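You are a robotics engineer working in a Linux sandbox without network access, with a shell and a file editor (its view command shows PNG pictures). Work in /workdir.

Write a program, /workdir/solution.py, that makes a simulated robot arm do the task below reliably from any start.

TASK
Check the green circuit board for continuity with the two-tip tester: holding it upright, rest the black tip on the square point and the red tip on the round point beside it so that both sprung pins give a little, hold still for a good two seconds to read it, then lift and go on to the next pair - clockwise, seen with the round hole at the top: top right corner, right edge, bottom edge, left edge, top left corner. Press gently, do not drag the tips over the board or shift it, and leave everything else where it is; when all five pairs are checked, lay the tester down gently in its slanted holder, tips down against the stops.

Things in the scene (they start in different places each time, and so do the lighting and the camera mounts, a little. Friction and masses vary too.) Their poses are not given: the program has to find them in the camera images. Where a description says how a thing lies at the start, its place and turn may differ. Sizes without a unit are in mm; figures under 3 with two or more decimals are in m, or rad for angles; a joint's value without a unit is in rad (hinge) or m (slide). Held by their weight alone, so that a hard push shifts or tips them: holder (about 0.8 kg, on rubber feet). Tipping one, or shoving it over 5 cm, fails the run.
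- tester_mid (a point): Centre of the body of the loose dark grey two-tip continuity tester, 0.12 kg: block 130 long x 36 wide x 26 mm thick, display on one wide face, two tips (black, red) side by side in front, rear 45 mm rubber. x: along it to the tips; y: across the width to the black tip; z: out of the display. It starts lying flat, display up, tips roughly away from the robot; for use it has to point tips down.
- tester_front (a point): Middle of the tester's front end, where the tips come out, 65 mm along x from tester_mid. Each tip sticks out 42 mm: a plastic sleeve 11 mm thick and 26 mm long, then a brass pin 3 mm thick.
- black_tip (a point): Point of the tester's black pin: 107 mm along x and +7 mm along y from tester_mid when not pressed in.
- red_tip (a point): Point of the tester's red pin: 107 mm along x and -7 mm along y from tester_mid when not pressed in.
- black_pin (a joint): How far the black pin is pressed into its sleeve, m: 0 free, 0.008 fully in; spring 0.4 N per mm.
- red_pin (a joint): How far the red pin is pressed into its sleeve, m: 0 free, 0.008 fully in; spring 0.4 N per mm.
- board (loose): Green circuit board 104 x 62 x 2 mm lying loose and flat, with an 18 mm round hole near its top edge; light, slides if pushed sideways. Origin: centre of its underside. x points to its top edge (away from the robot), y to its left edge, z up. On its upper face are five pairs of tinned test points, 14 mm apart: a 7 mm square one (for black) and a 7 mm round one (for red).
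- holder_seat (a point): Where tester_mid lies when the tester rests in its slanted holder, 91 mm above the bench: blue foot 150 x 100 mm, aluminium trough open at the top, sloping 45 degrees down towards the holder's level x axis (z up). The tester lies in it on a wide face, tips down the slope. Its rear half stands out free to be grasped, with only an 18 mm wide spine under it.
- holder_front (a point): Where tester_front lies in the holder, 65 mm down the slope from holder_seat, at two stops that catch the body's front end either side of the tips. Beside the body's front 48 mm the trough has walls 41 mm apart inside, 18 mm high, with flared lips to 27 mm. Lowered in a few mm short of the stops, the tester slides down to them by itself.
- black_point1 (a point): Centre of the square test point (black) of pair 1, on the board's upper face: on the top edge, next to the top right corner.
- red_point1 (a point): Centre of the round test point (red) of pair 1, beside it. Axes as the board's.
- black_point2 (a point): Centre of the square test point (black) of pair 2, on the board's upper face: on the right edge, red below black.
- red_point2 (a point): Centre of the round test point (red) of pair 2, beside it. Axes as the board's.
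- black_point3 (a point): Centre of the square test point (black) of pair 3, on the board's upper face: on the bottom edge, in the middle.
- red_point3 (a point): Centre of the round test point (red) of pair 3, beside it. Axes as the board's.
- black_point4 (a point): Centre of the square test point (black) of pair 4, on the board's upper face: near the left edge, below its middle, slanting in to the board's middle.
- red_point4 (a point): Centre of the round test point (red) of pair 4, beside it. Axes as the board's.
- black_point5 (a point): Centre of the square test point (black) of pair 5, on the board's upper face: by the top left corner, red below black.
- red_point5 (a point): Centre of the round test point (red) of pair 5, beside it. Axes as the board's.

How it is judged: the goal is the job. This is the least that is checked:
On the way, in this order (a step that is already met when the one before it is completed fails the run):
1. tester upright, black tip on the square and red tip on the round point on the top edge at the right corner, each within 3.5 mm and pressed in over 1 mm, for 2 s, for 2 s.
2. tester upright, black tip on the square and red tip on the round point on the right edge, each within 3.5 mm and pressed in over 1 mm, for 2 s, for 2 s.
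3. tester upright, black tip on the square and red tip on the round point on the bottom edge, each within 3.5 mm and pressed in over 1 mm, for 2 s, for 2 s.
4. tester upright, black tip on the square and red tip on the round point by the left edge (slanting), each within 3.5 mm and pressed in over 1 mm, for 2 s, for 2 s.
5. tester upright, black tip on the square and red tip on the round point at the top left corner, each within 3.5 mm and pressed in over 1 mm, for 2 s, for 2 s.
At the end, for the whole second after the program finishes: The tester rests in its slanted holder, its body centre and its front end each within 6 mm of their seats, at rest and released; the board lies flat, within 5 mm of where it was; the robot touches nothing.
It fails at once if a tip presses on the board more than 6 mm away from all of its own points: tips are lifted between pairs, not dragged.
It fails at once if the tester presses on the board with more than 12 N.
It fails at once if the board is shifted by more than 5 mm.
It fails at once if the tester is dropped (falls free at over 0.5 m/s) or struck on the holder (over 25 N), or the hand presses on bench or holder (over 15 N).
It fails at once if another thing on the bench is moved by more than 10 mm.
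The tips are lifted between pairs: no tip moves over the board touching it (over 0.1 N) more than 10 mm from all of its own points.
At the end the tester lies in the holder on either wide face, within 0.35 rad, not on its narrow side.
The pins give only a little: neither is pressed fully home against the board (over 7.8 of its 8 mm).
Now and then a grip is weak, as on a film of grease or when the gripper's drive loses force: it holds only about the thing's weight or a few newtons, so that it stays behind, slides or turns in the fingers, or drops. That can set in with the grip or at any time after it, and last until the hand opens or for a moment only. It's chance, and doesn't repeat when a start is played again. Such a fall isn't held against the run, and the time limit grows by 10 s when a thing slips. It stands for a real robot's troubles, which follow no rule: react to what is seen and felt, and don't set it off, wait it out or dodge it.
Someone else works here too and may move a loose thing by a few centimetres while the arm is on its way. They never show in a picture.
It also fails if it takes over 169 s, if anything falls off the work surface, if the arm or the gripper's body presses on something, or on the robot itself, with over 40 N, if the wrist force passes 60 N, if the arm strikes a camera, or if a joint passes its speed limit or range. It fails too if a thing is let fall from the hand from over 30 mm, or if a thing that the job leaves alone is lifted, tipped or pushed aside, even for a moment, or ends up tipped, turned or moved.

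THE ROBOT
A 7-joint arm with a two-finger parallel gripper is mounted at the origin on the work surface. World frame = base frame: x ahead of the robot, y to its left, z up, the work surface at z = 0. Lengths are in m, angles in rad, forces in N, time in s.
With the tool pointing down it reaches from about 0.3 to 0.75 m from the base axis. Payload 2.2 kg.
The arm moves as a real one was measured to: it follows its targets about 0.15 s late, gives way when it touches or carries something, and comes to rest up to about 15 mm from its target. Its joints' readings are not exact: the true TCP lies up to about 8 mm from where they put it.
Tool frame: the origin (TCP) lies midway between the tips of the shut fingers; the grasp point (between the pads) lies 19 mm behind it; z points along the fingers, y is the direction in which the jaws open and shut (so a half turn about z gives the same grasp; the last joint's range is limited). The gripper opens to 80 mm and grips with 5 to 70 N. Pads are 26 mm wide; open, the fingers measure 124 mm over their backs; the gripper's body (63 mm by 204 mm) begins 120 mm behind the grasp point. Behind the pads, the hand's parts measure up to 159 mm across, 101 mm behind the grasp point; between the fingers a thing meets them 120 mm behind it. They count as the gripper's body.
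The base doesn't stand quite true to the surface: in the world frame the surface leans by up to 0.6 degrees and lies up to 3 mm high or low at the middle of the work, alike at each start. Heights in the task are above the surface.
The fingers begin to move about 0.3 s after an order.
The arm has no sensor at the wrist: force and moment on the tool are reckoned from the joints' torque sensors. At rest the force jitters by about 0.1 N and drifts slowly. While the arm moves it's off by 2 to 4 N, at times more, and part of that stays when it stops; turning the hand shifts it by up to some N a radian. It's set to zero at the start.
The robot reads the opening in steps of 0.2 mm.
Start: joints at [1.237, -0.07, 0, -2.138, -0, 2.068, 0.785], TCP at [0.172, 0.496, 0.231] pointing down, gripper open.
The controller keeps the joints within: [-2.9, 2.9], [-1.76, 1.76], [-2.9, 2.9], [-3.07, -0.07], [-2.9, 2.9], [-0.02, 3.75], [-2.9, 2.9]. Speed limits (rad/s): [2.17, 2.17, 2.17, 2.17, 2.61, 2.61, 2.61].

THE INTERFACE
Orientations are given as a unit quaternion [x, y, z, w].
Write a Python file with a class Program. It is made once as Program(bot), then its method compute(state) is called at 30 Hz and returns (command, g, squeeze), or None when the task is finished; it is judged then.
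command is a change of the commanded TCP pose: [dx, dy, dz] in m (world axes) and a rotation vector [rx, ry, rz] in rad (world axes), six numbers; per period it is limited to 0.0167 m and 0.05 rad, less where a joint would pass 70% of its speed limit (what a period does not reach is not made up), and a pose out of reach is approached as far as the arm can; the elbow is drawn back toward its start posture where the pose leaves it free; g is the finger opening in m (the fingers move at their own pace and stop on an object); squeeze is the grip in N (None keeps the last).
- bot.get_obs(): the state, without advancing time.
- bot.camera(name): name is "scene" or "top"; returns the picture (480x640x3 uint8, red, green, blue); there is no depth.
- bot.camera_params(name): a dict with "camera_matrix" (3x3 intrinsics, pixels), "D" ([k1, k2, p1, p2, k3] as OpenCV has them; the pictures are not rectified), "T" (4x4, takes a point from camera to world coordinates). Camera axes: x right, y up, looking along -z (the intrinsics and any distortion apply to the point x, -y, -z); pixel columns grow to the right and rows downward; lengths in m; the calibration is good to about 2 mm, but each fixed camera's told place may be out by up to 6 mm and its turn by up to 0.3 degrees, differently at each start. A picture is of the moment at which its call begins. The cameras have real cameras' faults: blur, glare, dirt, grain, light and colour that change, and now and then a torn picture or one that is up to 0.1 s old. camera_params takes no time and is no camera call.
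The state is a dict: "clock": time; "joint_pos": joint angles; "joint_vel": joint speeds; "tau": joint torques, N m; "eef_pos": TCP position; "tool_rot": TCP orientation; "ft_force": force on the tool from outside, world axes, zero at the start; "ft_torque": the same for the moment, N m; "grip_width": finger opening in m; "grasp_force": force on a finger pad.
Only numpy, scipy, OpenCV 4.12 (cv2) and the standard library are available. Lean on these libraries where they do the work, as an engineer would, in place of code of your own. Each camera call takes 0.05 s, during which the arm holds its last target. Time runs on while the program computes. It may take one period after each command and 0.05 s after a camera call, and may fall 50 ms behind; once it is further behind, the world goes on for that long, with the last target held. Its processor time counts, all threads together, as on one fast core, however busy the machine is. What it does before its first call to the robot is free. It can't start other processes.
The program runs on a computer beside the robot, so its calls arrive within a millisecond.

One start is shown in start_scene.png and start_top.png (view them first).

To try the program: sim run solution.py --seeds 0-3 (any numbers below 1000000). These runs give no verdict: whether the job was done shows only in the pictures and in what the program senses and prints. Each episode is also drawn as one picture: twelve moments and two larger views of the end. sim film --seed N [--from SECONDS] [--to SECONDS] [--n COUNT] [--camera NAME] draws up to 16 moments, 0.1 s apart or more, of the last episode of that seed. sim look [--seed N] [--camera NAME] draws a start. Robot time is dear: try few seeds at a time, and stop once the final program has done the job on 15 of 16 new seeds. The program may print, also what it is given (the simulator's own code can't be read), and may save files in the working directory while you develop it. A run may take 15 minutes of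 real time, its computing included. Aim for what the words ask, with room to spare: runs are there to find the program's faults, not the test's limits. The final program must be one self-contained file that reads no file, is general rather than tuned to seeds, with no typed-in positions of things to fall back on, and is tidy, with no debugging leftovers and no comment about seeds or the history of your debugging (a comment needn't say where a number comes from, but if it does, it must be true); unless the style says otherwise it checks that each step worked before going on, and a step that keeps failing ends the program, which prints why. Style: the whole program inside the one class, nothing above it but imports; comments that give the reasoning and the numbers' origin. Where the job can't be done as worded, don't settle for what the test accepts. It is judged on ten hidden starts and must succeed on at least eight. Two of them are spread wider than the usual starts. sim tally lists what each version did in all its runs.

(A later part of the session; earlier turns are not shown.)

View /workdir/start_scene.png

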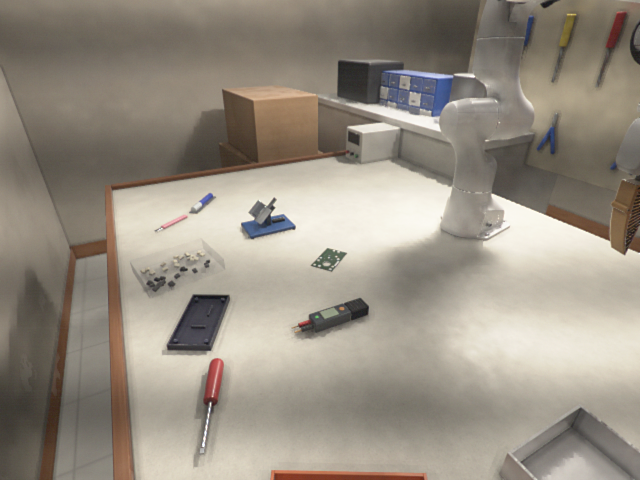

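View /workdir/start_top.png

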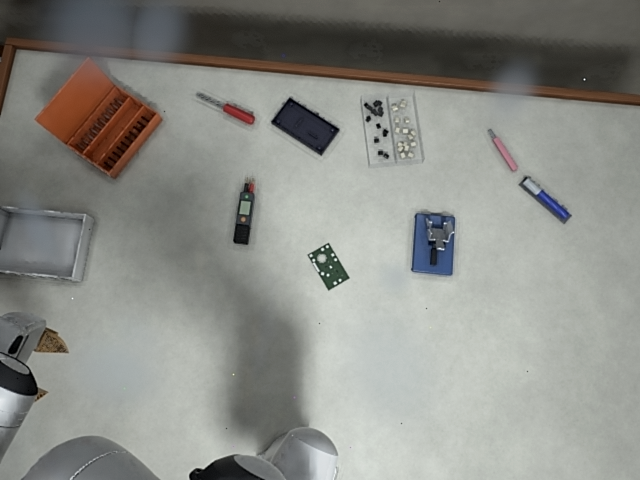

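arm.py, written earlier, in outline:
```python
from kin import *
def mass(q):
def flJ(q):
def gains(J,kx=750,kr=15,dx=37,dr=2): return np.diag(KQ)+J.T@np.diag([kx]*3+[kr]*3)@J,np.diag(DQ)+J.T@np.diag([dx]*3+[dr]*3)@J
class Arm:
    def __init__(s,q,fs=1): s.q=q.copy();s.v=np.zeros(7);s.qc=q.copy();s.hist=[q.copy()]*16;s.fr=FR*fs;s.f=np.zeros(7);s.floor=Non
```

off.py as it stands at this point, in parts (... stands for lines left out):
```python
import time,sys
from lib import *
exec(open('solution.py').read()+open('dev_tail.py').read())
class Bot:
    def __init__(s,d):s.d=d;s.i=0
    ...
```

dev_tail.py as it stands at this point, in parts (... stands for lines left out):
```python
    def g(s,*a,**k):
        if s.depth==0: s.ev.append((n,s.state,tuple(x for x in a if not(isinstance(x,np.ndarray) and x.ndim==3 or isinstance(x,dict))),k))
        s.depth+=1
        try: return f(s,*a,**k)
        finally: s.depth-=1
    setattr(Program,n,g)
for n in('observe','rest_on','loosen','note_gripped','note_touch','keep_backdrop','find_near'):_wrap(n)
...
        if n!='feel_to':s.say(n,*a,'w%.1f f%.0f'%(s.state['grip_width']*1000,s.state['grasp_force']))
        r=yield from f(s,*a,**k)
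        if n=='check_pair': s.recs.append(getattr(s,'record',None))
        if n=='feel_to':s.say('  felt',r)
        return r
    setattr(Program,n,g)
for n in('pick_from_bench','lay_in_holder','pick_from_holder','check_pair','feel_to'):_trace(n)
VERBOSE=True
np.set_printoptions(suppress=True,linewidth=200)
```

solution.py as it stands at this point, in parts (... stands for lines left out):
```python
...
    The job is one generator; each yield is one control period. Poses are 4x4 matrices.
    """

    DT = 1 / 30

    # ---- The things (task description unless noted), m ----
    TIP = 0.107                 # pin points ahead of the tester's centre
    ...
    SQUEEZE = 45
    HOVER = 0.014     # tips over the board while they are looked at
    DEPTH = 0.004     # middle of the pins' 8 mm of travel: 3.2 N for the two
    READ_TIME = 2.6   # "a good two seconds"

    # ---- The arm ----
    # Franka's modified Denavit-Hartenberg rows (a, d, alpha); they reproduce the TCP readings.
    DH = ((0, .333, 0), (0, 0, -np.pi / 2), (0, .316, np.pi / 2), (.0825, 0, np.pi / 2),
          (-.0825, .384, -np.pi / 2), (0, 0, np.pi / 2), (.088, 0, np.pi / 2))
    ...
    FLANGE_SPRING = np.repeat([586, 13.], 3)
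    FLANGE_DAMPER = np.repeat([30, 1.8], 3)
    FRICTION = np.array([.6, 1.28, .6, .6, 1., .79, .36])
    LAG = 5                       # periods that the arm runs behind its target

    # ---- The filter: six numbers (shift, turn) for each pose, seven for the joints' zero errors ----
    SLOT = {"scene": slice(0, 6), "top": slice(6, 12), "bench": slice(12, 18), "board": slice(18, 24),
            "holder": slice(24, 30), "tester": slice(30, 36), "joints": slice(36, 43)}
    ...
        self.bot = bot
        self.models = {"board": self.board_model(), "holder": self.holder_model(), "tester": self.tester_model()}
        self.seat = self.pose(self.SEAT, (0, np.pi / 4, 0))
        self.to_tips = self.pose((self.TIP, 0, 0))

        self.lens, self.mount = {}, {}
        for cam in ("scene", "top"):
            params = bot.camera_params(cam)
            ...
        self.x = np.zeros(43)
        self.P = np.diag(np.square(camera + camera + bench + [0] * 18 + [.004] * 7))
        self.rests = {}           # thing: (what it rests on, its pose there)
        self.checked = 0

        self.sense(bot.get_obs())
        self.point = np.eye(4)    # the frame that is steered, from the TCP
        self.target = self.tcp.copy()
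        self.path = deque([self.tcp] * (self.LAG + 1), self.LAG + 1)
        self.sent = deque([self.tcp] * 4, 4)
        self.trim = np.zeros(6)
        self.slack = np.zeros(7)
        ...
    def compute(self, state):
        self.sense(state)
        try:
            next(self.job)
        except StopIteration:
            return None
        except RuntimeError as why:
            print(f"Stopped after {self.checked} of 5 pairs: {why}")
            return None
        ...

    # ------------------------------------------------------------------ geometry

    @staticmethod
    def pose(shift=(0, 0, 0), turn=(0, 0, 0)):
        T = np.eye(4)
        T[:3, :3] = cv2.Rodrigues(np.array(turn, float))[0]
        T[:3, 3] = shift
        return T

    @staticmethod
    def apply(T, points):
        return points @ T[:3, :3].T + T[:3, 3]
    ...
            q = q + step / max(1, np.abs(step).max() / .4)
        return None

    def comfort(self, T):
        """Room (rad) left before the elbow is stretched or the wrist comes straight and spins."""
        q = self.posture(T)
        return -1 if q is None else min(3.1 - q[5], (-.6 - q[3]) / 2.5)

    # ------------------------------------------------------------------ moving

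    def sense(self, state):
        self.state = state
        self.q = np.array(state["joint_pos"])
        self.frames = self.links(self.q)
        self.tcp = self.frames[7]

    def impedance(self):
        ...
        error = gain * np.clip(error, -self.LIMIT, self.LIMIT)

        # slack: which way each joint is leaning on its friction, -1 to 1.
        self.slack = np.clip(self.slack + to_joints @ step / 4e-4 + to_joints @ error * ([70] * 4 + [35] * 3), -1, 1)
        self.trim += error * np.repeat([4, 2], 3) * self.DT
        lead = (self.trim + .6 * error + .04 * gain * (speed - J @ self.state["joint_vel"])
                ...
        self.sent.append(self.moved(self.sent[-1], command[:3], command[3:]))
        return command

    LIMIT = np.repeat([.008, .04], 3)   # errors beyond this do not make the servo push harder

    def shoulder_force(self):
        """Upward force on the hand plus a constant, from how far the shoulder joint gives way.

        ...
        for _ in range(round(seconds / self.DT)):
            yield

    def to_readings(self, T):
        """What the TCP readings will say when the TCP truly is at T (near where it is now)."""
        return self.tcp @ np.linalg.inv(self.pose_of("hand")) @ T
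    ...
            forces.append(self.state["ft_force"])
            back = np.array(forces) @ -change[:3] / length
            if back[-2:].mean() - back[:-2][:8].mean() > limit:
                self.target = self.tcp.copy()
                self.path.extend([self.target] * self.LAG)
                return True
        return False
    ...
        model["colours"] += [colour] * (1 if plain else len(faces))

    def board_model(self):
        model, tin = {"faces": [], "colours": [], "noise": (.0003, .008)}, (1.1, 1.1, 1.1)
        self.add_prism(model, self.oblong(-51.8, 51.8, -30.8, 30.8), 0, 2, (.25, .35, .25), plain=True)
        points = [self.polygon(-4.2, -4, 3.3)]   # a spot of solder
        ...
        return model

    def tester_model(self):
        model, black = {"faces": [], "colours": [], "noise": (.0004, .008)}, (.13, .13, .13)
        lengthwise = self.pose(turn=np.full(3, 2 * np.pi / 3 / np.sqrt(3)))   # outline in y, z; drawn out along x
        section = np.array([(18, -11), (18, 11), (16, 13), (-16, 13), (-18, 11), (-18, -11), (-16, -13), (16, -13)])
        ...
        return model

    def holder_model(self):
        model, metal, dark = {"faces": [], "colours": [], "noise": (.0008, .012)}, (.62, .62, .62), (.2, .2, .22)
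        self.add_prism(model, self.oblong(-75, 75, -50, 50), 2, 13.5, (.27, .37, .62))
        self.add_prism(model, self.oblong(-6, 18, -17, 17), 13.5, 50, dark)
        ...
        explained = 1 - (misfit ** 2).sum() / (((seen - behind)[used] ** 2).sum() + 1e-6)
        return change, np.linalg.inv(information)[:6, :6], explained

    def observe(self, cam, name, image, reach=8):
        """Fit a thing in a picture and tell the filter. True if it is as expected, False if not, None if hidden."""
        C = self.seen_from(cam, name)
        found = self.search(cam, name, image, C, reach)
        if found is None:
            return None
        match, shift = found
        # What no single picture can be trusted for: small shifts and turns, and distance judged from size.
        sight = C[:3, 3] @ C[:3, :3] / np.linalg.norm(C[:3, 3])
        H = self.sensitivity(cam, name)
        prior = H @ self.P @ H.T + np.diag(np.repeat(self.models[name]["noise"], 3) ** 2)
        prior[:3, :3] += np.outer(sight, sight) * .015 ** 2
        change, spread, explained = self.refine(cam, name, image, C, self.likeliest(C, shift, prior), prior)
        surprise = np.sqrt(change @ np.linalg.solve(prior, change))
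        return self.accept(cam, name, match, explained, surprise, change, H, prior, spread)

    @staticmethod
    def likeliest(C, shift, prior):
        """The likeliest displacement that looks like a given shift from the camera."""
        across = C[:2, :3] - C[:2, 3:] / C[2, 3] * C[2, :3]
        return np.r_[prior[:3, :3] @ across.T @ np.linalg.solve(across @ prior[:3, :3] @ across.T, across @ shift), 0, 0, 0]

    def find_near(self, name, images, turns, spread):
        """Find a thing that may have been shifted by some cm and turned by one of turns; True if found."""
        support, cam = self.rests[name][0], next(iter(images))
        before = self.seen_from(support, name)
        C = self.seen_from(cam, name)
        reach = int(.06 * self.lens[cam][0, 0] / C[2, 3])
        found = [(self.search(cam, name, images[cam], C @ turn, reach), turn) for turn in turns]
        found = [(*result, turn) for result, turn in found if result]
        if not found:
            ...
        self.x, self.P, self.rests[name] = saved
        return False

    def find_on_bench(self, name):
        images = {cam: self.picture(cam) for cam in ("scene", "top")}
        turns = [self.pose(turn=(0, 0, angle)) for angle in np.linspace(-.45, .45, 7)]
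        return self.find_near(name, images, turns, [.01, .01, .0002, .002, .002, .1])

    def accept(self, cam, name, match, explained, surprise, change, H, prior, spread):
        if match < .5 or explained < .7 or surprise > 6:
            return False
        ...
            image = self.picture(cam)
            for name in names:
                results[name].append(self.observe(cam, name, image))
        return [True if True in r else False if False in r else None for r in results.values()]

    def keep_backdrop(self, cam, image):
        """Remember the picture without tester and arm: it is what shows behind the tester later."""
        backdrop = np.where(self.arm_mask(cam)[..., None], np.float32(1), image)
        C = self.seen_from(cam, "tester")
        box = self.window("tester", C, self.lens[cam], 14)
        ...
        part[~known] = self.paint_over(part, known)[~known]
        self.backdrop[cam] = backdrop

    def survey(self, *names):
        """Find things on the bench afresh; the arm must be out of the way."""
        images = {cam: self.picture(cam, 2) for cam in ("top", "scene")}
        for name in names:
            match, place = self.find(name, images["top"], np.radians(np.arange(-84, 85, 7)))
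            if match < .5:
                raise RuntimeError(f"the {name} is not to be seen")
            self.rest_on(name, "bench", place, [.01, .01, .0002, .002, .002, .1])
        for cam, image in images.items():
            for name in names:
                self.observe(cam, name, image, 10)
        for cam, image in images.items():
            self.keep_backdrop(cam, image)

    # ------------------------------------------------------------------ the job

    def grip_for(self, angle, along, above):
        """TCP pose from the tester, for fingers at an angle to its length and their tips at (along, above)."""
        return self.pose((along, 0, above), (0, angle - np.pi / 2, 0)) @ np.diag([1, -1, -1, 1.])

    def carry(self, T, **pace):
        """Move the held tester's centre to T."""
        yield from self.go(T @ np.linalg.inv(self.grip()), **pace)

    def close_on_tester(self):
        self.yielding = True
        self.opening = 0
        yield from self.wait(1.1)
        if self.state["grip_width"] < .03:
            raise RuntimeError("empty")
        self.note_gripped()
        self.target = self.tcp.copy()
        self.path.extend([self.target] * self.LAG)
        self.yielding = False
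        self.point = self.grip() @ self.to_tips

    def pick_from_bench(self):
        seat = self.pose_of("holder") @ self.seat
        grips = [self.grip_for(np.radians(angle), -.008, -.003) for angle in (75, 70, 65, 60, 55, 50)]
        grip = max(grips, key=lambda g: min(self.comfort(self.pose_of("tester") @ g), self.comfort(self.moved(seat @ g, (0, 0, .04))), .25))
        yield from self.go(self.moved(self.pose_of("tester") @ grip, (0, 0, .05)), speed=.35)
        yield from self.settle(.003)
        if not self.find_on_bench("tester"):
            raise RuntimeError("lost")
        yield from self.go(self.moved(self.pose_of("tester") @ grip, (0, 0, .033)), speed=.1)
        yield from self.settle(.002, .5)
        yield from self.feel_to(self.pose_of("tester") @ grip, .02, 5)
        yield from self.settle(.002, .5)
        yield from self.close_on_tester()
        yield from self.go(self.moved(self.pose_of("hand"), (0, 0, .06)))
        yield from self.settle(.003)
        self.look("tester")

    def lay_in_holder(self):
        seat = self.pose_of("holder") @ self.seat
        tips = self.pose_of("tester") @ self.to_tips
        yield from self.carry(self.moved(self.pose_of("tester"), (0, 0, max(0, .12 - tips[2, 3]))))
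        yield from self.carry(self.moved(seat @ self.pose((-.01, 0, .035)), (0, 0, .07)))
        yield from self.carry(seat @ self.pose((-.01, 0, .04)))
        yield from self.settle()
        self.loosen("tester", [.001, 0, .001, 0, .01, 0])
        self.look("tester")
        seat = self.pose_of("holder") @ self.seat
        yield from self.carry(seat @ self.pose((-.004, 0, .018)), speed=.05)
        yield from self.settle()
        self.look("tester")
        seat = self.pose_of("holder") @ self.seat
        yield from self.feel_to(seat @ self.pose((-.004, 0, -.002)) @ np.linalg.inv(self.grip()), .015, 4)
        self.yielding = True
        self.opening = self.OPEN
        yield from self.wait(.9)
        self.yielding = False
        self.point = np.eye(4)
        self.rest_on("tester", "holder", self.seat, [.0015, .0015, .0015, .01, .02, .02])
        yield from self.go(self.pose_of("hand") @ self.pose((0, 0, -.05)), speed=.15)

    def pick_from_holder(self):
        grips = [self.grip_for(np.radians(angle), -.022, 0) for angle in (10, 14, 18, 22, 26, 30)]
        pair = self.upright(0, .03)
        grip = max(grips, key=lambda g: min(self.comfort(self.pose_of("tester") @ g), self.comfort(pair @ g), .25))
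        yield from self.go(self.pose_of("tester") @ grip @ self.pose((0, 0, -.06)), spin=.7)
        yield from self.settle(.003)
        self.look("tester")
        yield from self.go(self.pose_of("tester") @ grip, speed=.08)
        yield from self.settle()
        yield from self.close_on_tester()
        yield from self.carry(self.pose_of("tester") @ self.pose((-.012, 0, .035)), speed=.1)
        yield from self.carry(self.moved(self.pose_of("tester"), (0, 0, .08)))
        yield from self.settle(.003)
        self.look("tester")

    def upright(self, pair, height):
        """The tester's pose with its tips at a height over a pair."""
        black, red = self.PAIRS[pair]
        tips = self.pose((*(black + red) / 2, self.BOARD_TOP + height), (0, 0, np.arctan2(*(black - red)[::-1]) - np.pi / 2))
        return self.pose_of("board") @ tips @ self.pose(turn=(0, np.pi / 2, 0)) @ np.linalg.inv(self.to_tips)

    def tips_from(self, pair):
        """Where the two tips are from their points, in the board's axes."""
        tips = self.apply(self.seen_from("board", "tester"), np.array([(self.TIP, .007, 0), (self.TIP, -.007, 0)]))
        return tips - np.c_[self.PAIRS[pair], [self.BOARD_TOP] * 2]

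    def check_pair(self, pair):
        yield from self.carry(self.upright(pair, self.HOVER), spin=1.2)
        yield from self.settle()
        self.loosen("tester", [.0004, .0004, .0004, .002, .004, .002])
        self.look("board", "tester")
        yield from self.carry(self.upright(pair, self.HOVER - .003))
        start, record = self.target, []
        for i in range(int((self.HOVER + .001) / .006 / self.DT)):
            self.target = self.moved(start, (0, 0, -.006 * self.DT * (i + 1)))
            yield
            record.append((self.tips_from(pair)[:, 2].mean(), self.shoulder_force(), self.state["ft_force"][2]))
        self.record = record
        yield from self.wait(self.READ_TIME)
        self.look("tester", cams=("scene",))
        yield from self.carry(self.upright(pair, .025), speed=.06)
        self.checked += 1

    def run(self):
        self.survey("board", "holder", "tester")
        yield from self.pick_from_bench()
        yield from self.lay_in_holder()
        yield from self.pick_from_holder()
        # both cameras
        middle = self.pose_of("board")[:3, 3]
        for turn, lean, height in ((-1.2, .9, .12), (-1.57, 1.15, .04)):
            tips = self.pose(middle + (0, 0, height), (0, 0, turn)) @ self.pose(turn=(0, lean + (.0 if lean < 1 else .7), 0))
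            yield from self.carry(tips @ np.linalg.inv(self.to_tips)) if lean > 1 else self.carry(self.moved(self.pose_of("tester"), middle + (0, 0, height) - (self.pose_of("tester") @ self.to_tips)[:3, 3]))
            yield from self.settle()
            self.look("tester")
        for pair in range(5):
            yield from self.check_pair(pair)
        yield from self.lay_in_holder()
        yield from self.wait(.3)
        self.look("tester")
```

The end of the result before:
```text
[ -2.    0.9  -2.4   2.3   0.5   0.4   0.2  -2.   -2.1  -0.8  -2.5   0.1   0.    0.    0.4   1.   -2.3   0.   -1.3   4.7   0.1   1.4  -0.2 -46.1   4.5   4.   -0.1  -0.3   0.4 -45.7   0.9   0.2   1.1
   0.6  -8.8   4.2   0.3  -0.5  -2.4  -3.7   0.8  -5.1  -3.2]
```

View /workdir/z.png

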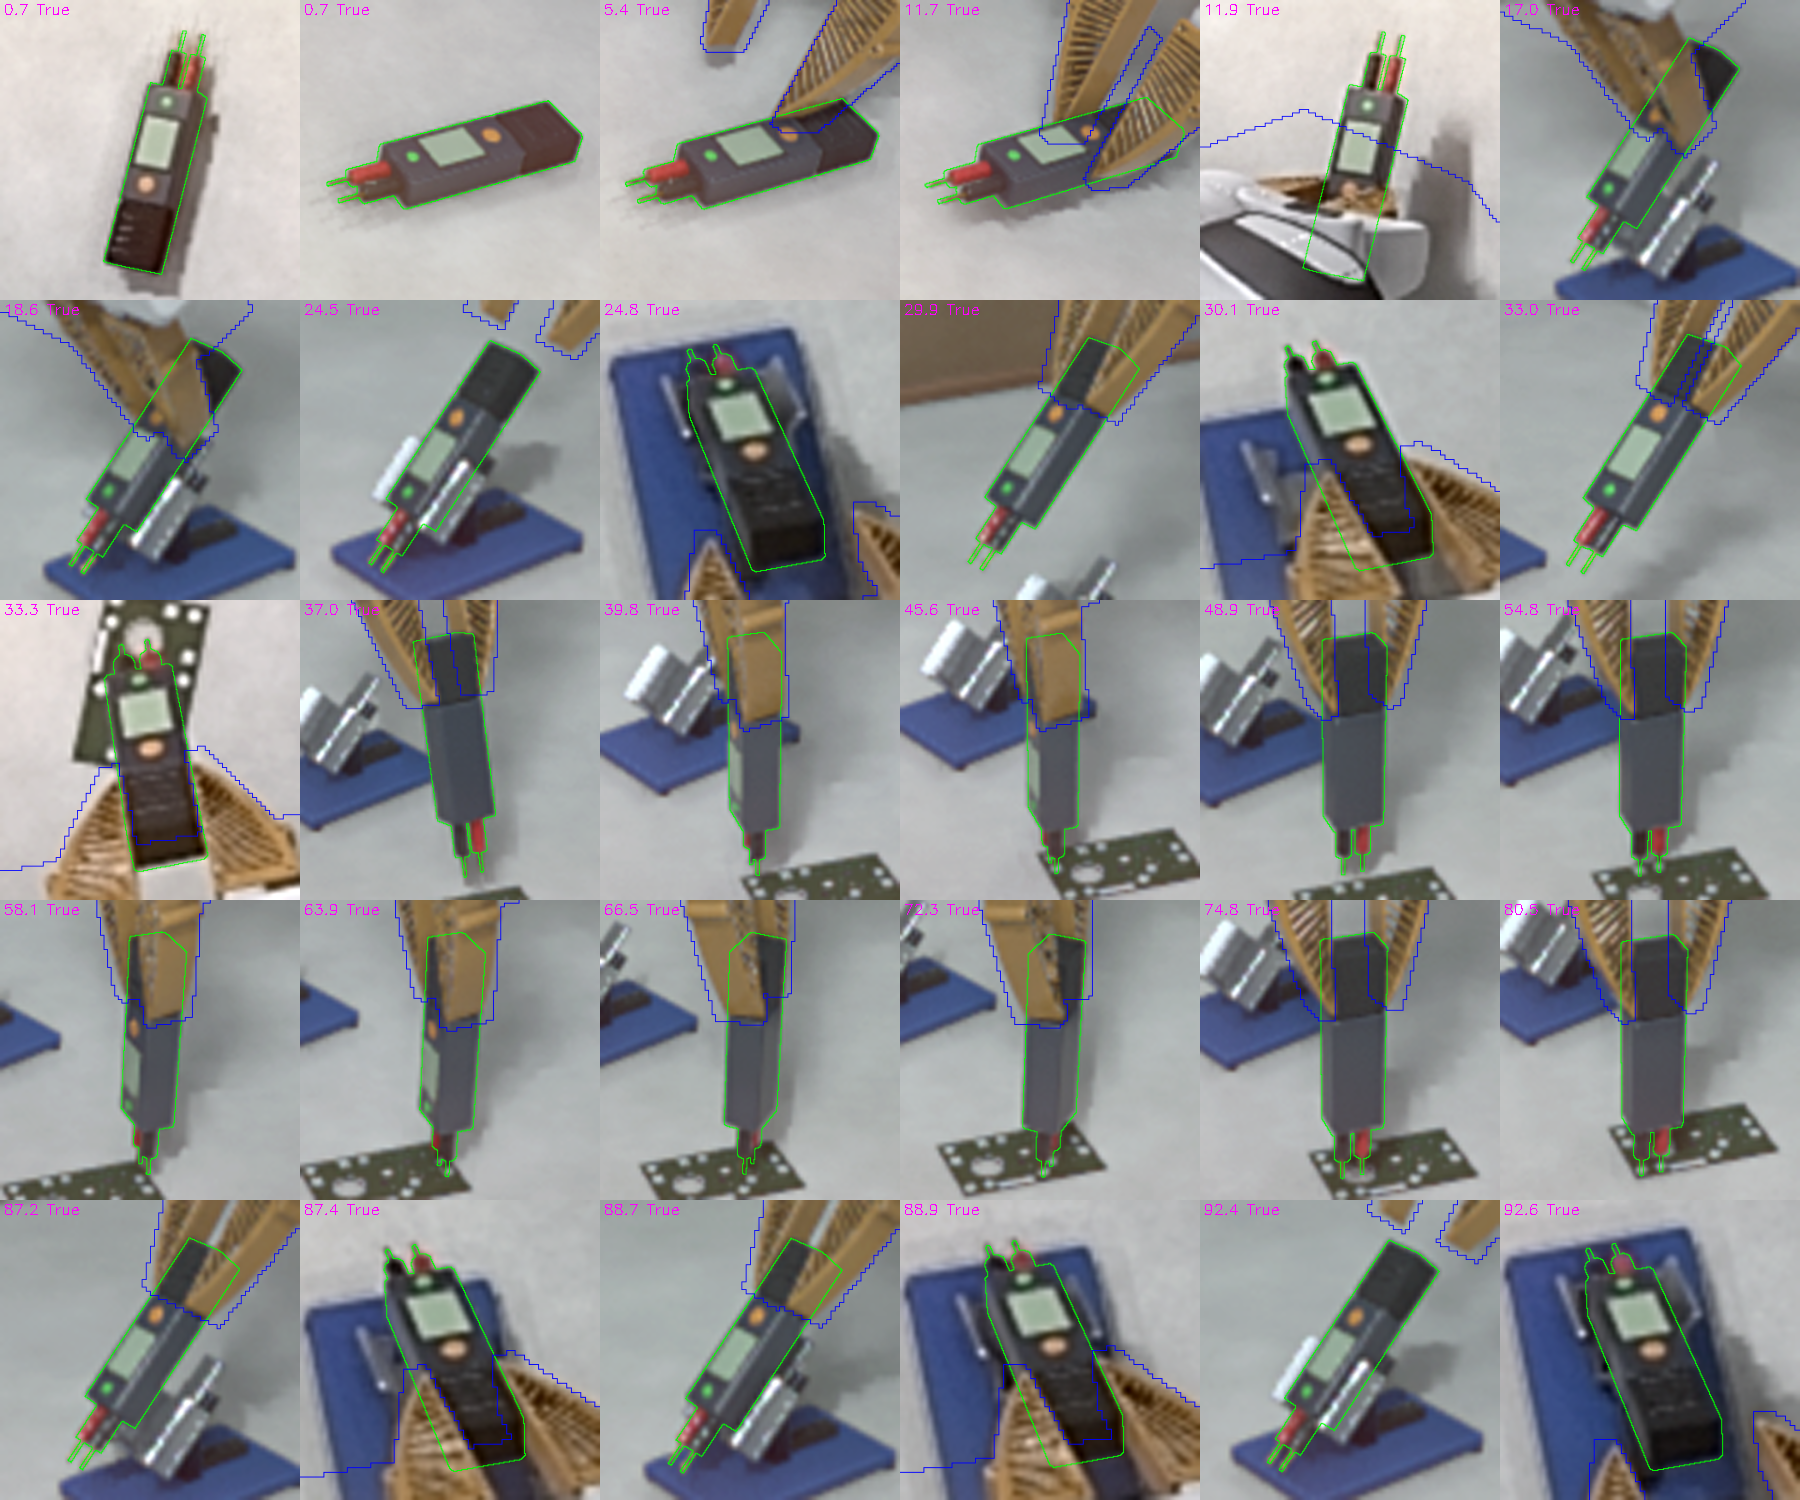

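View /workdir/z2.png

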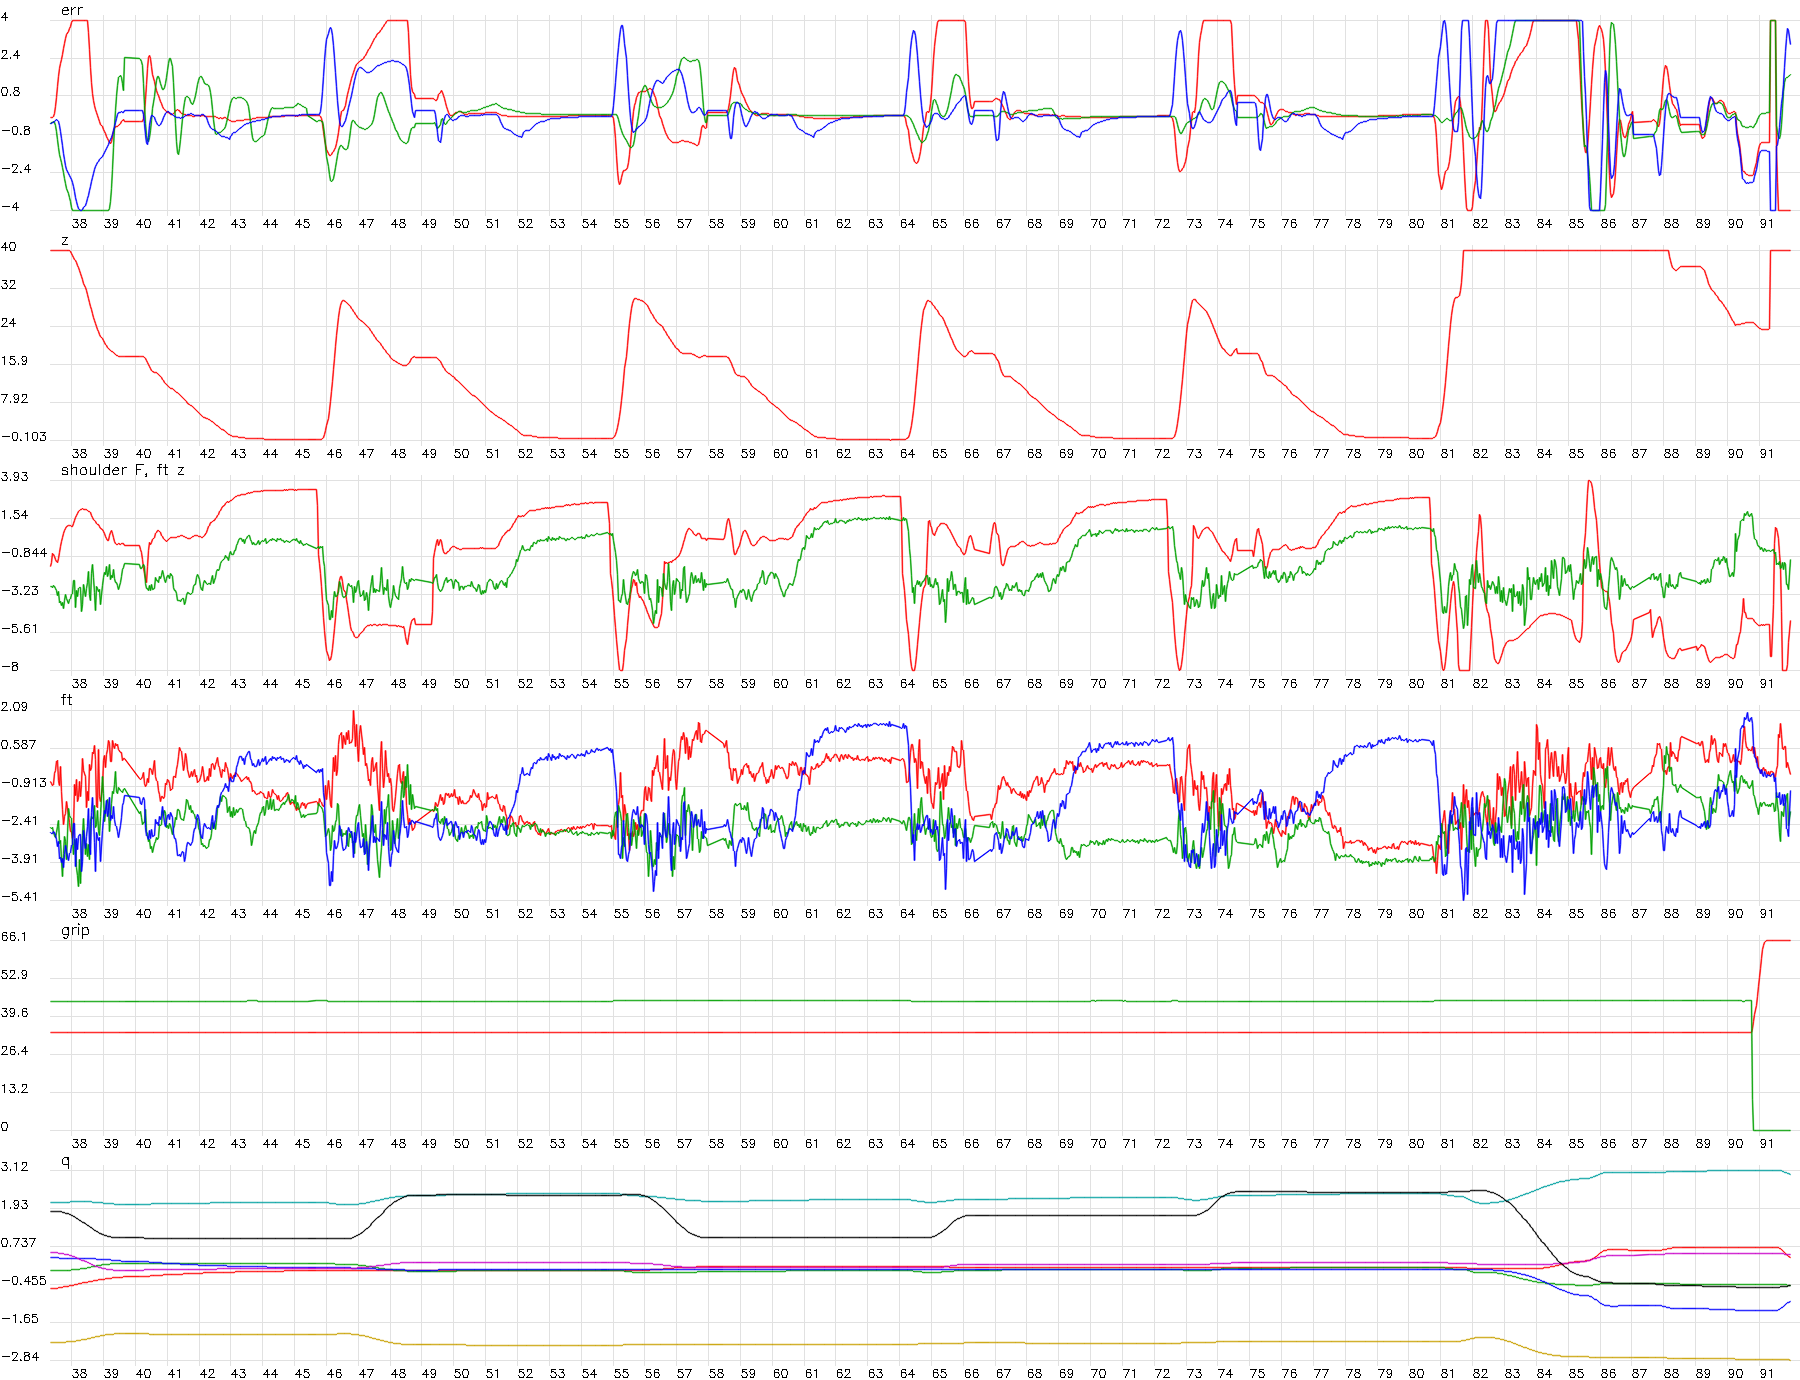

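```bash
cd /workdir; cat > ed.py <<'E'
s=open('solution.py').read()
def rep(a,b):
    global s
    assert s.count(a)==1,(s.count(a),a)
    s=s.replace(a,b)
def span(a,b,new):
    global s
    i=s.index(a);j=s.index(b,i) if b else len(s);s=s[:i]+new+s[j:]
rep('''    DT = 1 / 30
''','''    class Mishap(Exception):
        """A step went wrong in a way that a fresh look and another try may mend."""

    DT = 1 / 30
''')
rep('''    LIMIT = np.repeat([.008, .04], 3)   # errors beyond this do not make the servo push harder

''','')
rep('''behind its target
''','''behind its target
    LIMIT = np.repeat([.008, .04], 3)   # errors beyond this do not make the servo push harder
''')
rep('''    READ_TIME = 2.6   # "a good two seconds"
''','''    READ_TIME = 2.6   # "a good two seconds"
    PIN_SPRINGS = 800     # N/m, the two together
    CLEAR = 0.12      # tips at this height pass over the holder, whose top is at about 0.1
''')
rep('''        self.checked = 0
''','''        self.checked = 0
        self.seated = False       # the tester was seen lying properly in the holder
        self.holding = False
''')
rep('''        self.to_tips = self.pose((self.TIP, 0, 0))
''','''        self.to_tips = self.pose((self.TIP, 0, 0))
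        self.flip = self.pose(turn=(np.pi, 0, 0))   # the tester on its other wide face
''')
rep('''            next(self.job)
''','''            if self.holding and state["grip_width"] < .022:
                self.holding = False
                self.job.throw(self.Mishap("the tester slipped out of the fingers"))
            else:
                next(self.job)
''')
rep("except RuntimeError as why","except (RuntimeError, self.Mishap) as why")
span('''    def comfort''','''    # ---''','''    def comfort(self, T):
        """Room (rad) left before the elbow is stretched, the wrist comes straight and spins, or the last joint stops."""
        q = self.posture(T)
        if q is None:
            return -1
        return min(3.1 - q[5], (-.6 - q[3]) / 2.5, 2.8 - abs((q[6] + np.pi) % (2 * np.pi) - np.pi))

    def easiest(self, options, poses):
        """The option whose TCP poses the arm takes up most easily; of easy ones, the first."""
        return max(options, key=lambda option: min(.25, *map(self.comfort, poses(option))))

''')
rep('''        self.slack = np.clip(self.slack + to_joints @ step / 4e-4 +''','''        # The joints also drift as the controller draws joint 3 back, by about 2 % a period.
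        drift = (np.eye(7) - to_joints @ J)[2] * -.02 * self.q[2]
        self.slack = np.clip(self.slack + (to_joints @ step + drift) / 4e-4 +''')
rep('''                self.target = self.tcp.copy()
                self.path.extend([self.target] * self.LAG)
                return True''','''                self.stay()
                return True''')
rep('''    def to_readings''','''    def stay(self):
        """Stop pushing on: the target becomes where the arm is."""
        self.target = self.tcp.copy()
        self.path.extend([self.target] * (self.LAG + 1))

    def steer(self, point):
        """Steer another frame of the hand; the trim, being a twist, is restated for it."""
        self.trim[:3] += np.cross(self.trim[3:], self.tcp[:3, :3] @ (point - self.point)[:3, 3])
        self.point = point

    def to_readings''')
rep('''"noise": (.0003, .008)}''','''"middle": 0, "noise": (.0003, .008)}''')
rep('''"noise": (.0004, .008)}''','''"middle": .05, "noise": (.0004, .008)}''')
rep('''"noise": (.0008, .012)}''','''"middle": 0, "noise": (.0008, .012)}''')
span('''    def observe''','''    @staticmethod
    def likeliest''','''    def observe(self, cam, name, image, reach=8):
        """Fit a thing in a picture and tell the filter. True if it is as expected, False if not, None if hidden."""
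        C = self.seen_from(cam, name)
        found = self.search(cam, name, image, C, reach)
        if found is None:
            return None
        # What no single picture can be trusted for: small shifts, small turns about the middle of the
        # part that shows, and above all distance judged from size.
        middle = np.array([self.models[name]["middle"], 0, 0])
        sight = middle + C[:3, 3] @ C[:3, :3]
        noise = np.diag(np.repeat(self.models[name]["noise"], 3))
        noise[:3, 3:] = np.cross(middle, noise[3:, 3:]).T
        noise = np.c_[noise, np.r_[.04 * sight, 0, 0, 0]]
        H = self.sensitivity(cam, name)
        prior = H @ self.P @ H.T + noise @ noise.T
        change, spread, explained = self.refine(cam, name, image, C, self.likeliest(C, found[1], prior), prior)
        surprise = np.sqrt(change @ np.linalg.solve(prior, change))
        if not self.plausible(found[0], explained, surprise):
            return False
        gain = self.P @ H.T @ np.linalg.inv(prior)
        self.x = self.x + gain @ change
        self.P = self.P - gain @ (prior - spread) @ gain.T
        return True

    @staticmethod
    def plausible(match, explained, surprise):
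        return match > .4 and explained > .75 and surprise < 4.5

''')
span('''    def find_on_bench''','''    def look''','''    def pictures(self):
        return {cam: self.picture(cam) for cam in ("scene", "top")}

    def find_on_bench(self, name):
        images = self.pictures()
        turns = [self.pose(turn=(0, 0, angle)) for angle in np.linspace(-.45, .45, 7)]
        found = self.find_near(name, images, turns, self.ON_BENCH)
        if found and name != "tester":
            for cam, image in images.items():
                self.keep_backdrop(cam, image)
        return found

    def find_in_hand(self):
        """A slipping tester slides along the pads and turns about them."""
        pads = np.linalg.inv(self.grip()) @ np.array([0, 0, -.012, 1])
        turns = [self.pose(pads[:3], (0, angle, 0)) @ self.pose(-pads[:3]) for angle in np.linspace(-1.35, 1.35, 19)]
        return self.find_near("tester", self.pictures(), turns, [.012, .0005, .008, .005, .12, .005])

''')
rep('''    FINE = 4 ''','''    ON_BENCH = (.01, .01, .0002, .002, .002, .1)   # spread of a thing that lies flat and is roughly found
    FINE = 4 ''')
rep('''        return [True if True in r else False if False in r else None for r in results.values()]''','''        return [True if True in r else False if False in r else None for r in results.values()]''')
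rep("np.float32(1), image)","self.backdrop.get(cam, np.float32(1)), image)")
span('''    def survey''',None,'''    def survey(self, *names):
        """Find things on the bench afresh; the arm must be out of the way."""
        images = {cam: self.picture(cam, 2) for cam in ("top", "scene")}
        for name in names:
            # All start facing roughly away from the robot, but a fallen tester may lie any way.
            fallen = name == "tester" and name in self.rests
            turns = np.arange(-180, 180, 10) if fallen else np.arange(-84, 85, 7)
            match, place = self.find(name, images["top"], np.radians(turns), (0, np.pi) if fallen else (0,))
            if match < .55:
                raise self.Mishap(f"the {name} is not to be seen on the bench")
            self.rest_on(name, "bench", place, self.ON_BENCH)
        for name in names:
            if not any([self.observe(cam, name, image, 10) for cam, image in images.items()]):
                raise self.Mishap(f"the {name} does not lie flat on the bench")
        for cam, image in images.items():
            self.keep_backdrop(cam, image)

    # ------------------------------------------------------------------ handling the tester

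    def grips(self, angles, along, above):
        """TCP poses from the tester for fingers that come from its upper side at angles (degrees) to its
        length, with their tips at (along, above); first with the hand's usual way round."""
        upper = np.eye(4) if self.pose_of("tester")[2, 2] > 0 else self.flip
        return [upper @ self.pose((along, 0, above), (0, np.radians(angle - 90), 0)) @ self.flip @ self.pose(turn=(0, 0, roll))
                for roll in (0, np.pi) for angle in angles]

    def hand_for(self, T):
        """The TCP pose that puts the held tester at T."""
        return T @ np.linalg.inv(self.grip())

    def straightened(self, T, share=.75):
        """A TCP pose with most of its tilt taken out: the arm travels best with the hand hanging."""
        axis = np.cross(T[:3, 2], (0, 0, -1))
        return self.moved(T, np.zeros(3), axis * share)

    def aloft(self, T, tips=CLEAR):
        """A TCP pose raised until the held tester's tips and the fingers are at least this high."""
        lowest = min((T @ self.grip() @ self.to_tips)[2, 3], T[2, 3] - .01) if self.holding else T[2, 3]
        return self.moved(T, (0, 0, max(0, tips - lowest)))

    def rise(self, tips=CLEAR):
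        """Go up, drawing back if need be to stay within reach."""
        T = self.aloft(self.pose_of("hand"), tips)
        radius = np.hypot(*T[:2, 3])
        yield from self.go(self.moved(T, np.r_[T[:2, 3], 0] * min(0, .63 / radius - 1)))

    def close_hand(self):
        self.yielding, self.opening = True, 0
        yield from self.wait(.9)
        self.stay()
        self.yielding = False
        if not .03 < self.state["grip_width"] < .039 or self.state["grasp_force"] < self.SQUEEZE / 2:
            yield from self.open_hand()
            raise self.Mishap("the fingers got no firm hold of the tester")
        self.holding, self.seated = True, False
        self.note_gripped()
        self.steer(self.grip() @ self.to_tips)

    def open_hand(self):
        self.holding, self.yielding, self.opening = False, True, self.OPEN
        yield from self.wait(.8)
        self.stay()
        self.yielding = False
        self.steer(np.eye(4))

    def check_grip(self, cams=("scene", "top")):
        """Look at the held tester. The filter is left a little play for what its model of the arm leaves out."""
        self.loosen("tester", [.0004, .0004, .0004, .002, .004, .002])
        if self.look("tester", cams=cams) == [False]:
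            raise self.Mishap("the tester has moved in the fingers")

    def lift_off(self, shift):
        """Close the hand and lift the tester a little; if it does not come along truly, put it back."""
        rest = self.rests["tester"]
        yield from self.close_hand()
        start = self.pose_of("hand")
        try:
            yield from self.go(self.moved(start, shift), speed=.1)
            yield from self.settle(.003)
            self.check_grip()
        except self.Mishap:
            if self.holding:
                yield from self.feel_to(start, .02, 4)
            yield from self.open_hand()
            self.rest_on("tester", *rest, self.ON_BENCH)
            raise

    def pick_from_bench(self):
        """Take it just behind its middle, clear of the holder's walls, with the finger tips 10 mm off the bench."""
        seat = self.moved(self.pose_of("holder") @ self.seat, (0, 0, .04))
        if self.pose_of("tester")[2, 2] < 0:
            seat = seat @ self.flip
        grip = self.easiest(self.grips((70, 75, 65, 60, 55, 50), -.008, -.003), lambda g: (self.pose_of("tester") @ g, seat @ g))
        # Someone may shift it meanwhile, so look again from close by until it is found under the hand.
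        for height in (.055, .033, .033, .033):
            expected = self.pose_of("tester")
            yield from self.go(self.moved(expected @ grip, (0, 0, height)), speed=.35)
            yield from self.settle(.003)
            if not (self.look("tester") == [True] or self.find_on_bench("tester")):
                raise self.Mishap("the tester is no longer where it was")
            off = self.gap(self.pose_of("tester"), expected)
            if height < .04 and np.linalg.norm(off[:3]) < .004 and abs(off[5]) < .05:
                break
        else:
            raise self.Mishap("the tester does not stay in one place")
        if (yield from self.feel_to(self.pose_of("tester") @ grip, .018, 4.5)):
            if self.pose_of("hand")[2, 3] - (self.pose_of("tester") @ grip)[2, 3] > .009:
                raise self.Mishap("the fingers met something on the way down")
            yield from self.go(self.moved(self.pose_of("hand"), (0, 0, .003)))
        yield from self.lift_off((0, 0, .03))

    def pick_from_holder(self):
        """Take it by its rubber end, nearly lengthwise."""
        grip = self.easiest(self.grips((18, 14, 22, 10, 26, 30), -.022, 0),
                            lambda g: (self.pose_of("tester") @ g, self.upright(0, .03) @ g, self.upright(4, .03) @ g))
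        yield from self.go(self.pose_of("tester") @ grip @ self.pose((0, 0, -.05)), spin=.7)
        yield from self.go(self.pose_of("tester") @ grip, speed=.07)
        yield from self.settle()
        yield from self.lift_off(self.pose_of("holder")[:3, :3] @ (.006, 0, .02))

    def lay_in_holder(self):
        if self.look("holder") == [False]:
            self.find_on_bench("holder")
        face = self.easiest((np.eye(4), self.flip), lambda f: [self.hand_for(self.pose_of("holder") @ self.seat @ f)])

        def hand_at(short, above):
            return self.hand_for(self.pose_of("holder") @ self.seat @ self.pose((-short, 0, above)) @ face)

        if self.comfort(hand_at(0, 0)) < -.3:
            raise RuntimeError("the tester has turned so far in the fingers that the arm cannot lay it in the holder")
        yield from self.rise()
        yield from self.go(self.aloft(self.straightened(hand_at(.01, .04))))
        # First clear of the lips, then between them; last, down to the floor 4 mm short of the stops.
        for short, above in ((.01, .04), (.004, .021)):
            yield from self.go(hand_at(short, above), speed=.15, spin=.5)
            yield from self.settle()
            self.check_grip()
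        yield from self.go(hand_at(.004, .018))
        yield from self.feel_to(hand_at(.004, -.001), .014, 3.5)
        if np.linalg.norm(self.gap(self.pose_of("hand"), hand_at(.004, 0))[:3]) > .008:
            raise self.Mishap("the tester caught on the holder")
        yield from self.open_hand()
        self.rest_on("tester", "holder", self.seat @ face, self.IN_HOLDER)
        yield from self.go(self.pose_of("hand") @ self.pose((0, 0, -.055)), speed=.15)
        yield from self.settle(.003)
        self.check_seat()

    def check_seat(self):
        if self.look("tester") != [True]:
            raise self.Mishap("the tester is not to be seen in the holder")
        off = np.linalg.inv(self.seat) @ self.seen_from("holder", "tester")
        # The task allows 6 mm at the centre and at the front end.
        self.seated = max(np.linalg.norm(self.apply(off, np.array([x, 0, 0])) - (x, 0, 0)) for x in (0, .065)) < .0045

    # ------------------------------------------------------------------ checking the board

    def upright(self, pair, height):
        """The tester's pose with its tips at a height over a pair."""
        black, red = self.PAIRS[pair]
        tips = self.pose((*(black + red) / 2, self.BOARD_TOP + height), (0, 0, np.arctan2(*(black - red)[::-1]) - np.pi / 2))
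        return self.pose_of("board") @ tips @ self.pose(turn=(0, np.pi / 2, 0)) @ np.linalg.inv(self.to_tips)

    def over(self, pair, height):
        """The TCP pose for that; at the very end of the arm's reach the hand is drawn in by a few degrees."""
        for lean in (0, .04, .08, .12):
            tips = self.upright(pair, height) @ self.to_tips
            T = self.hand_for(self.moved(tips, np.zeros(3), (0, -lean, 0)) @ np.linalg.inv(self.to_tips))
            if self.comfort(T) > .05:
                break
        return T

    def tips_off(self, pair):
        """How far the worse tip is beside its point, and how high the free tips would be over the board."""
        tips = self.apply(self.seen_from("board", "tester"), np.array([(self.TIP, .007, 0), (self.TIP, -.007, 0)]))
        return np.linalg.norm(tips[:, :2] - self.PAIRS[pair], axis=1).max(), tips[:, 2].mean() - self.BOARD_TOP

    def check_board(self, cams=("scene", "top")):
        """True if the board is where it was; if someone has shifted it, it is found again."""
        if self.look("board", cams=cams) != [False]:
            return True
        if not self.find_on_bench("board"):
            raise self.Mishap("the board is no longer where it was")
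        return False

    def show_to_cameras(self):
        """Upright, the tester is hidden from the top camera by the arm. Held out at a slant near the board,
        it is seen by both, which fixes its height before the first touch."""
        self.check_board()
        yield from self.rise()
        board = self.pose_of("board")[:3, 3]
        bearing = np.arctan2(board[1], board[0])
        slant = self.pose(turn=(0, 0, bearing)) @ self.pose((.63, 0, .09), (0, np.radians(55), 0)) @ np.linalg.inv(self.to_tips)
        T = self.hand_for(slant @ (np.eye(4) if self.pose_of("tester")[2, 2] > 0 else self.flip))
        yield from self.go(self.aloft(T), spin=.8)
        yield from self.go(self.moved(T, (0, 0, -.03)))
        yield from self.settle(.002)
        self.check_grip()

    def press(self, pair):
        """Lower the tips until the pins have given by DEPTH. Returns the force felt before they touched.

        The force is level until the touch and then climbs at the springs' rate, so the height of the
        touch is the knee that best fits force against height."""
        start, step = self.target, np.array([0, 0, -.006 * self.DT])
        heights, forces = [], []
        knees = np.arange(-.007, .0071, .0001)[:, None]
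        for i in range(1, round((self.HOVER + .01) / -step[2])):
            self.target = self.moved(start, step * i)
            yield
            if i < 15:   # the joints are still taking up their friction
                continue
            heights.append(self.tips_off(pair)[1])
            forces.append(self.pin_force())
            if len(forces) < 10:
                continue
            rest = forces - self.PIN_SPRINGS * np.maximum(knees - heights, 0)
            best = rest.var(axis=1).argmin()
            knee, free = knees[best, 0], rest[best].mean()
            # The arm is still 1.7 mm short of its target, which it then makes up.
            if knee - heights[-1] > self.DEPTH - .0017 and np.mean(forces[-3:]) - free > 1.5:
                self.target = self.moved(start, (0, 0, self.tcp_drop(start) + knee - self.DEPTH - heights[-1]))
                return knee, free
        return None, None

    def tcp_drop(self, start):
        return (self.tcp @ self.point)[2, 3] - (start @ self.point)[2, 3]

    def pin_force(self):
        return .75 * self.shoulder_force() + .25 * self.state["ft_force"][2]

    def read(self, pair):
        """Press on a pair and hold still. True if tips and pins were right from start to end."""
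        knee, free = yield from self.press(pair)
        if knee is None:
            return False
        self.note_touch(knee, .0005)
        yield from self.wait(.5)
        if self.tips_off(pair)[0] > .002:
            return False
        forces = []
        for _ in range(round((self.READ_TIME - .3) / self.DT)):
            forces.append(self.pin_force() - free)
            yield
        self.check_grip(("scene",))
        beside, height = self.tips_off(pair)
        return beside < .0025 and -.0062 < height < -.002 and 1.3 < min(forces) and max(forces) < 5.6

    def check_pair(self, pair):
        for _ in range(3):
            for _ in range(3):
                yield from self.go(self.over(pair, self.HOVER), spin=1.2)
                yield from self.settle()
                if self.check_board(("scene",)):
                    break
            else:
                raise self.Mishap("the board does not stay in one place")
            self.check_grip(("scene",))
            yield from self.go(self.over(pair, self.HOVER - .001))
            good = yield from self.read(pair)
            yield from self.go(self.moved(self.pose_of("hand"), (0, 0, .01)), speed=.02)
            yield from self.go(self.moved(self.pose_of("hand"), (0, 0, .015)))
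            if good:
                return
        raise self.Mishap(f"the tips will not sit properly on pair {pair + 1}")

    # ------------------------------------------------------------------ the job

    def work(self):
        """Carry on from wherever the tester is now."""
        if self.rests["tester"][0] == "bench":
            yield from self.pick_from_bench()
        if self.holding:
            yield from self.lay_in_holder()
        if self.checked < len(self.PAIRS):
            yield from self.pick_from_holder()
            yield from self.show_to_cameras()
            while self.checked < len(self.PAIRS):
                yield from self.check_pair(self.checked)
                self.checked += 1
            yield from self.lay_in_holder()
        if not self.seated:
            yield from self.pick_from_holder()
            yield from self.lay_in_holder()
        if not self.seated:
            raise self.Mishap("the tester does not lie against the holder's stops")

    def recover(self):
        """Get clear and find out where the tester is: in the hand, in the holder or on the bench."""
        self.stay()
        self.yielding = False
        if self.holding:
            yield from self.go(self.moved(self.pose_of("hand"), (0, 0, .02)), speed=.05)
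            yield from self.rise()
            yield from self.settle(.003)
            if not self.find_in_hand():
                raise self.Mishap("the tester's pose in the fingers cannot be made out")
            self.steer(self.grip() @ self.to_tips)
            return
        yield from self.open_hand()
        yield from self.rise(.2)
        # Out of both cameras' way, at the nearer side.
        side = 1 if self.tcp[1, 3] > -.1 else -1
        yield from self.go(self.pose((.27, .45 * side, .22), (0, 0, .6 * side)) @ self.flip, speed=.4)
        yield from self.settle(.005)
        for face in (np.eye(4), self.flip):
            self.rest_on("tester", "holder", self.seat @ face, self.IN_HOLDER)
            if self.look("tester") == [True]:
                self.check_seat()
                return
        self.survey("tester")

    def run(self):
        self.survey("board", "holder", "tester")
        for attempt in range(7):
            try:
                if attempt:
                    yield from self.recover()
                yield from self.work()
                print("All five pairs are checked and the tester is in its holder.")
                return
            except self.Mishap as mishap:
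                print(f"At {self.state['clock']:.0f} s: {mishap}.")
        raise RuntimeError("too many steps went wrong")
''')
rep('''    FINE = 4 ''','''    IN_HOLDER = (.003, .0015, .002, .015, .03, .02)
    FINE = 4 ''')
open('solution.py','w').write(s)
s=open('dev_tail.py').read()
span("    def accept","def _wrap",'''    def plausible(s,*a): s.last=a;return Base.plausible(*a)
    def refine(s,*a): r=Base.refine(s,*a);s.ch=r[0];s.who=a[:2];return r
    def press(s,pair):
        r=yield from Base.press(s,pair);s.knee=r;s.off0=s.tips_off(pair)[0];return r
    def read(s,pair):
        r=yield from Base.read(s,pair);o=s.tips_off(pair);s.say('  read',pair+1,r,'knee %.1f'%(s.knee[0]*1000 if s.knee[0] is not None else 99),'beside %.1f h %.1f'%(o[0]*1000,o[1]*1000),'F %.1f'%(s.pin_force()-(s.knee[1] or 0)));return r
    def check_seat(s):
        Base.check_seat(s);s.say('  seat',s.seated,np.round(s.x[30:36]*1000,1))
''')
rep("        try: return f(s,*a,**k)\n","""        try:
            r=f(s,*a,**k)
            if n=='observe' and r is not None and (VERBOSE or not r or s.last[2]>3.3 or s.last[1]<.86): s.say(*s.who,'m%.2f e%.2f s%.1f'%s.last,np.round(s.ch*1000,1),r)
            return r
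""")
rep("'check_pair','feel_to'","'recover','feel_to'")
rep("        if n=='feel_to':s.say('  felt',r)\n","        if n=='feel_to' and r:s.say('  felt',np.round(np.linalg.norm(s.gap(a[0],s.pose_of('hand'))[:3])*1000,1))\n")
rep("VERBOSE=True","VERBOSE=False")
open('dev_tail.py','w').write(s)
E
python3 ed.py
cat > harness.py <<'E'
import sys,io,contextlib
from arm import *
import arm as A
from multiprocessing import Pool
exec(open('solution.py').read())
np.set_printoptions(suppress=True,linewidth=200)
def trial(seed):
    r=np.random.default_rng(seed);side=r.choice([-1,1]);P=Program.pose
    lay=dict(board=(r.uniform(.46,.66),r.uniform(-.1,.12),r.uniform(-.65,.65)),tester=(r.uniform(.42,.6),side*r.uniform(.17,.39),r.uniform(-.8,.8)),holder=(r.uniform(.41,.62),-side*r.uniform(.2,.39),r.uniform(-.65,.5)))
    a=Arm(Q0.copy(),r.uniform(.85,1.15));t=[0]
    class Bot:
        def camera_params(s,n):return dict(camera_matrix=np.eye(3),T=np.eye(4))
        def get_obs(s):return dict(clock=t[0],joint_pos=a.q,joint_vel=a.v,ft_force=np.zeros(3),grip_width=.034,grasp_force=45)
    class T(Program):
        def survey(s,*n):
            for k,(x,y,w) in lay.items():s.rest_on(k,'bench',P((x,y,.013*(k=='tester')),(0,0,w))@(s.flip if k=='tester' and FLIP else np.eye(4)),[.001]*6)
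        def look(s,*n,**k):t[0]+=.4;return [True]
        def pin_force(s):return 800*max(0,-s.tips_off(s.checked)[1])
        def note_touch(s,*a):pass
    p=T(Bot());Q=[];V=[];E=[];out=io.StringIO();near=1
    with contextlib.redirect_stdout(out):
      while t[0]<170:
        c=p.compute(p.bot.get_obs())
        if c is None:break
        a.step(c[0]);t[0]+=1/30;Q.append(a.q);V.append(a.v)
        if p.holding and p.checked<5 and p.tips_off(p.checked)[1]<.001 and p.tips_off(p.checked)[0]<.02:E.append(p.tips_off(p.checked)[0])
    Q=np.array(Q)
    return '%2d t%3.0f q3 %.1f q4 %.2f..%.2f q5 %.1f q6 %.2f q7 %.1f..%.1f v %.1f e %.1f '%(seed,t[0],abs(Q[:,2]).max(),Q[:,3].min(),Q[:,3].max(),abs(Q[:,4]).max(),Q[:,5].max(),Q[:,6].min(),Q[:,6].max(),np.abs(V).max(),max(E or [0])*1000)+' '.join(str(np.round(v,2)) for v in lay.values())+' '+out.getvalue().replace('\n',' ').replace('All five pairs are checked and the tester is in its holder.','ok')[:150]
FLIP=len(sys.argv)>3
print('\n'.join(Pool(4).map(trial,range(int(sys.argv[1]),int(sys.argv[2])),1)))
E
export OMP_NUM_THREADS=1 OPENBLAS_NUM_THREADS=1; time python3 harness.py 0 32
```

```text
multiprocessing.pool.RemoteTraceback: 
"""
Traceback (most recent call last):
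  File "/workdir/harness.py", line 23, in trial
    c=p.compute(p.bot.get_obs())
  File "<string>", line 109, in compute
  File "<string>", line 1054, in run
  File "<string>", line 1032, in recover
  File "<string>", line 717, in find_in_hand
  File "<string>", line 702, in pictures
  File "<string>", line 517, in picture
  File "<string>", line 517, in <genexpr>
AttributeError: 'Bot' object has no attribute 'camera'
"""

The above exception was the direct cause of the following exception:

Traceback (most recent call last):
  File "/workdir/harness.py", line 30, in <module>
    print('\n'.join(Pool(4).map(trial,range(int(sys.argv[1]),int(sys.argv[2])),1)))
                    ~~~~~~~~~~~^^^^^^^^^^^^^^^^^^^^^^^^^^^^^^^^^^^^^^^^^^^^^^^^^^
AttributeError: 'Bot' object has no attribute 'camera'

real	2m7.161s
user	8m2.367s
sys	0m0.855s
```

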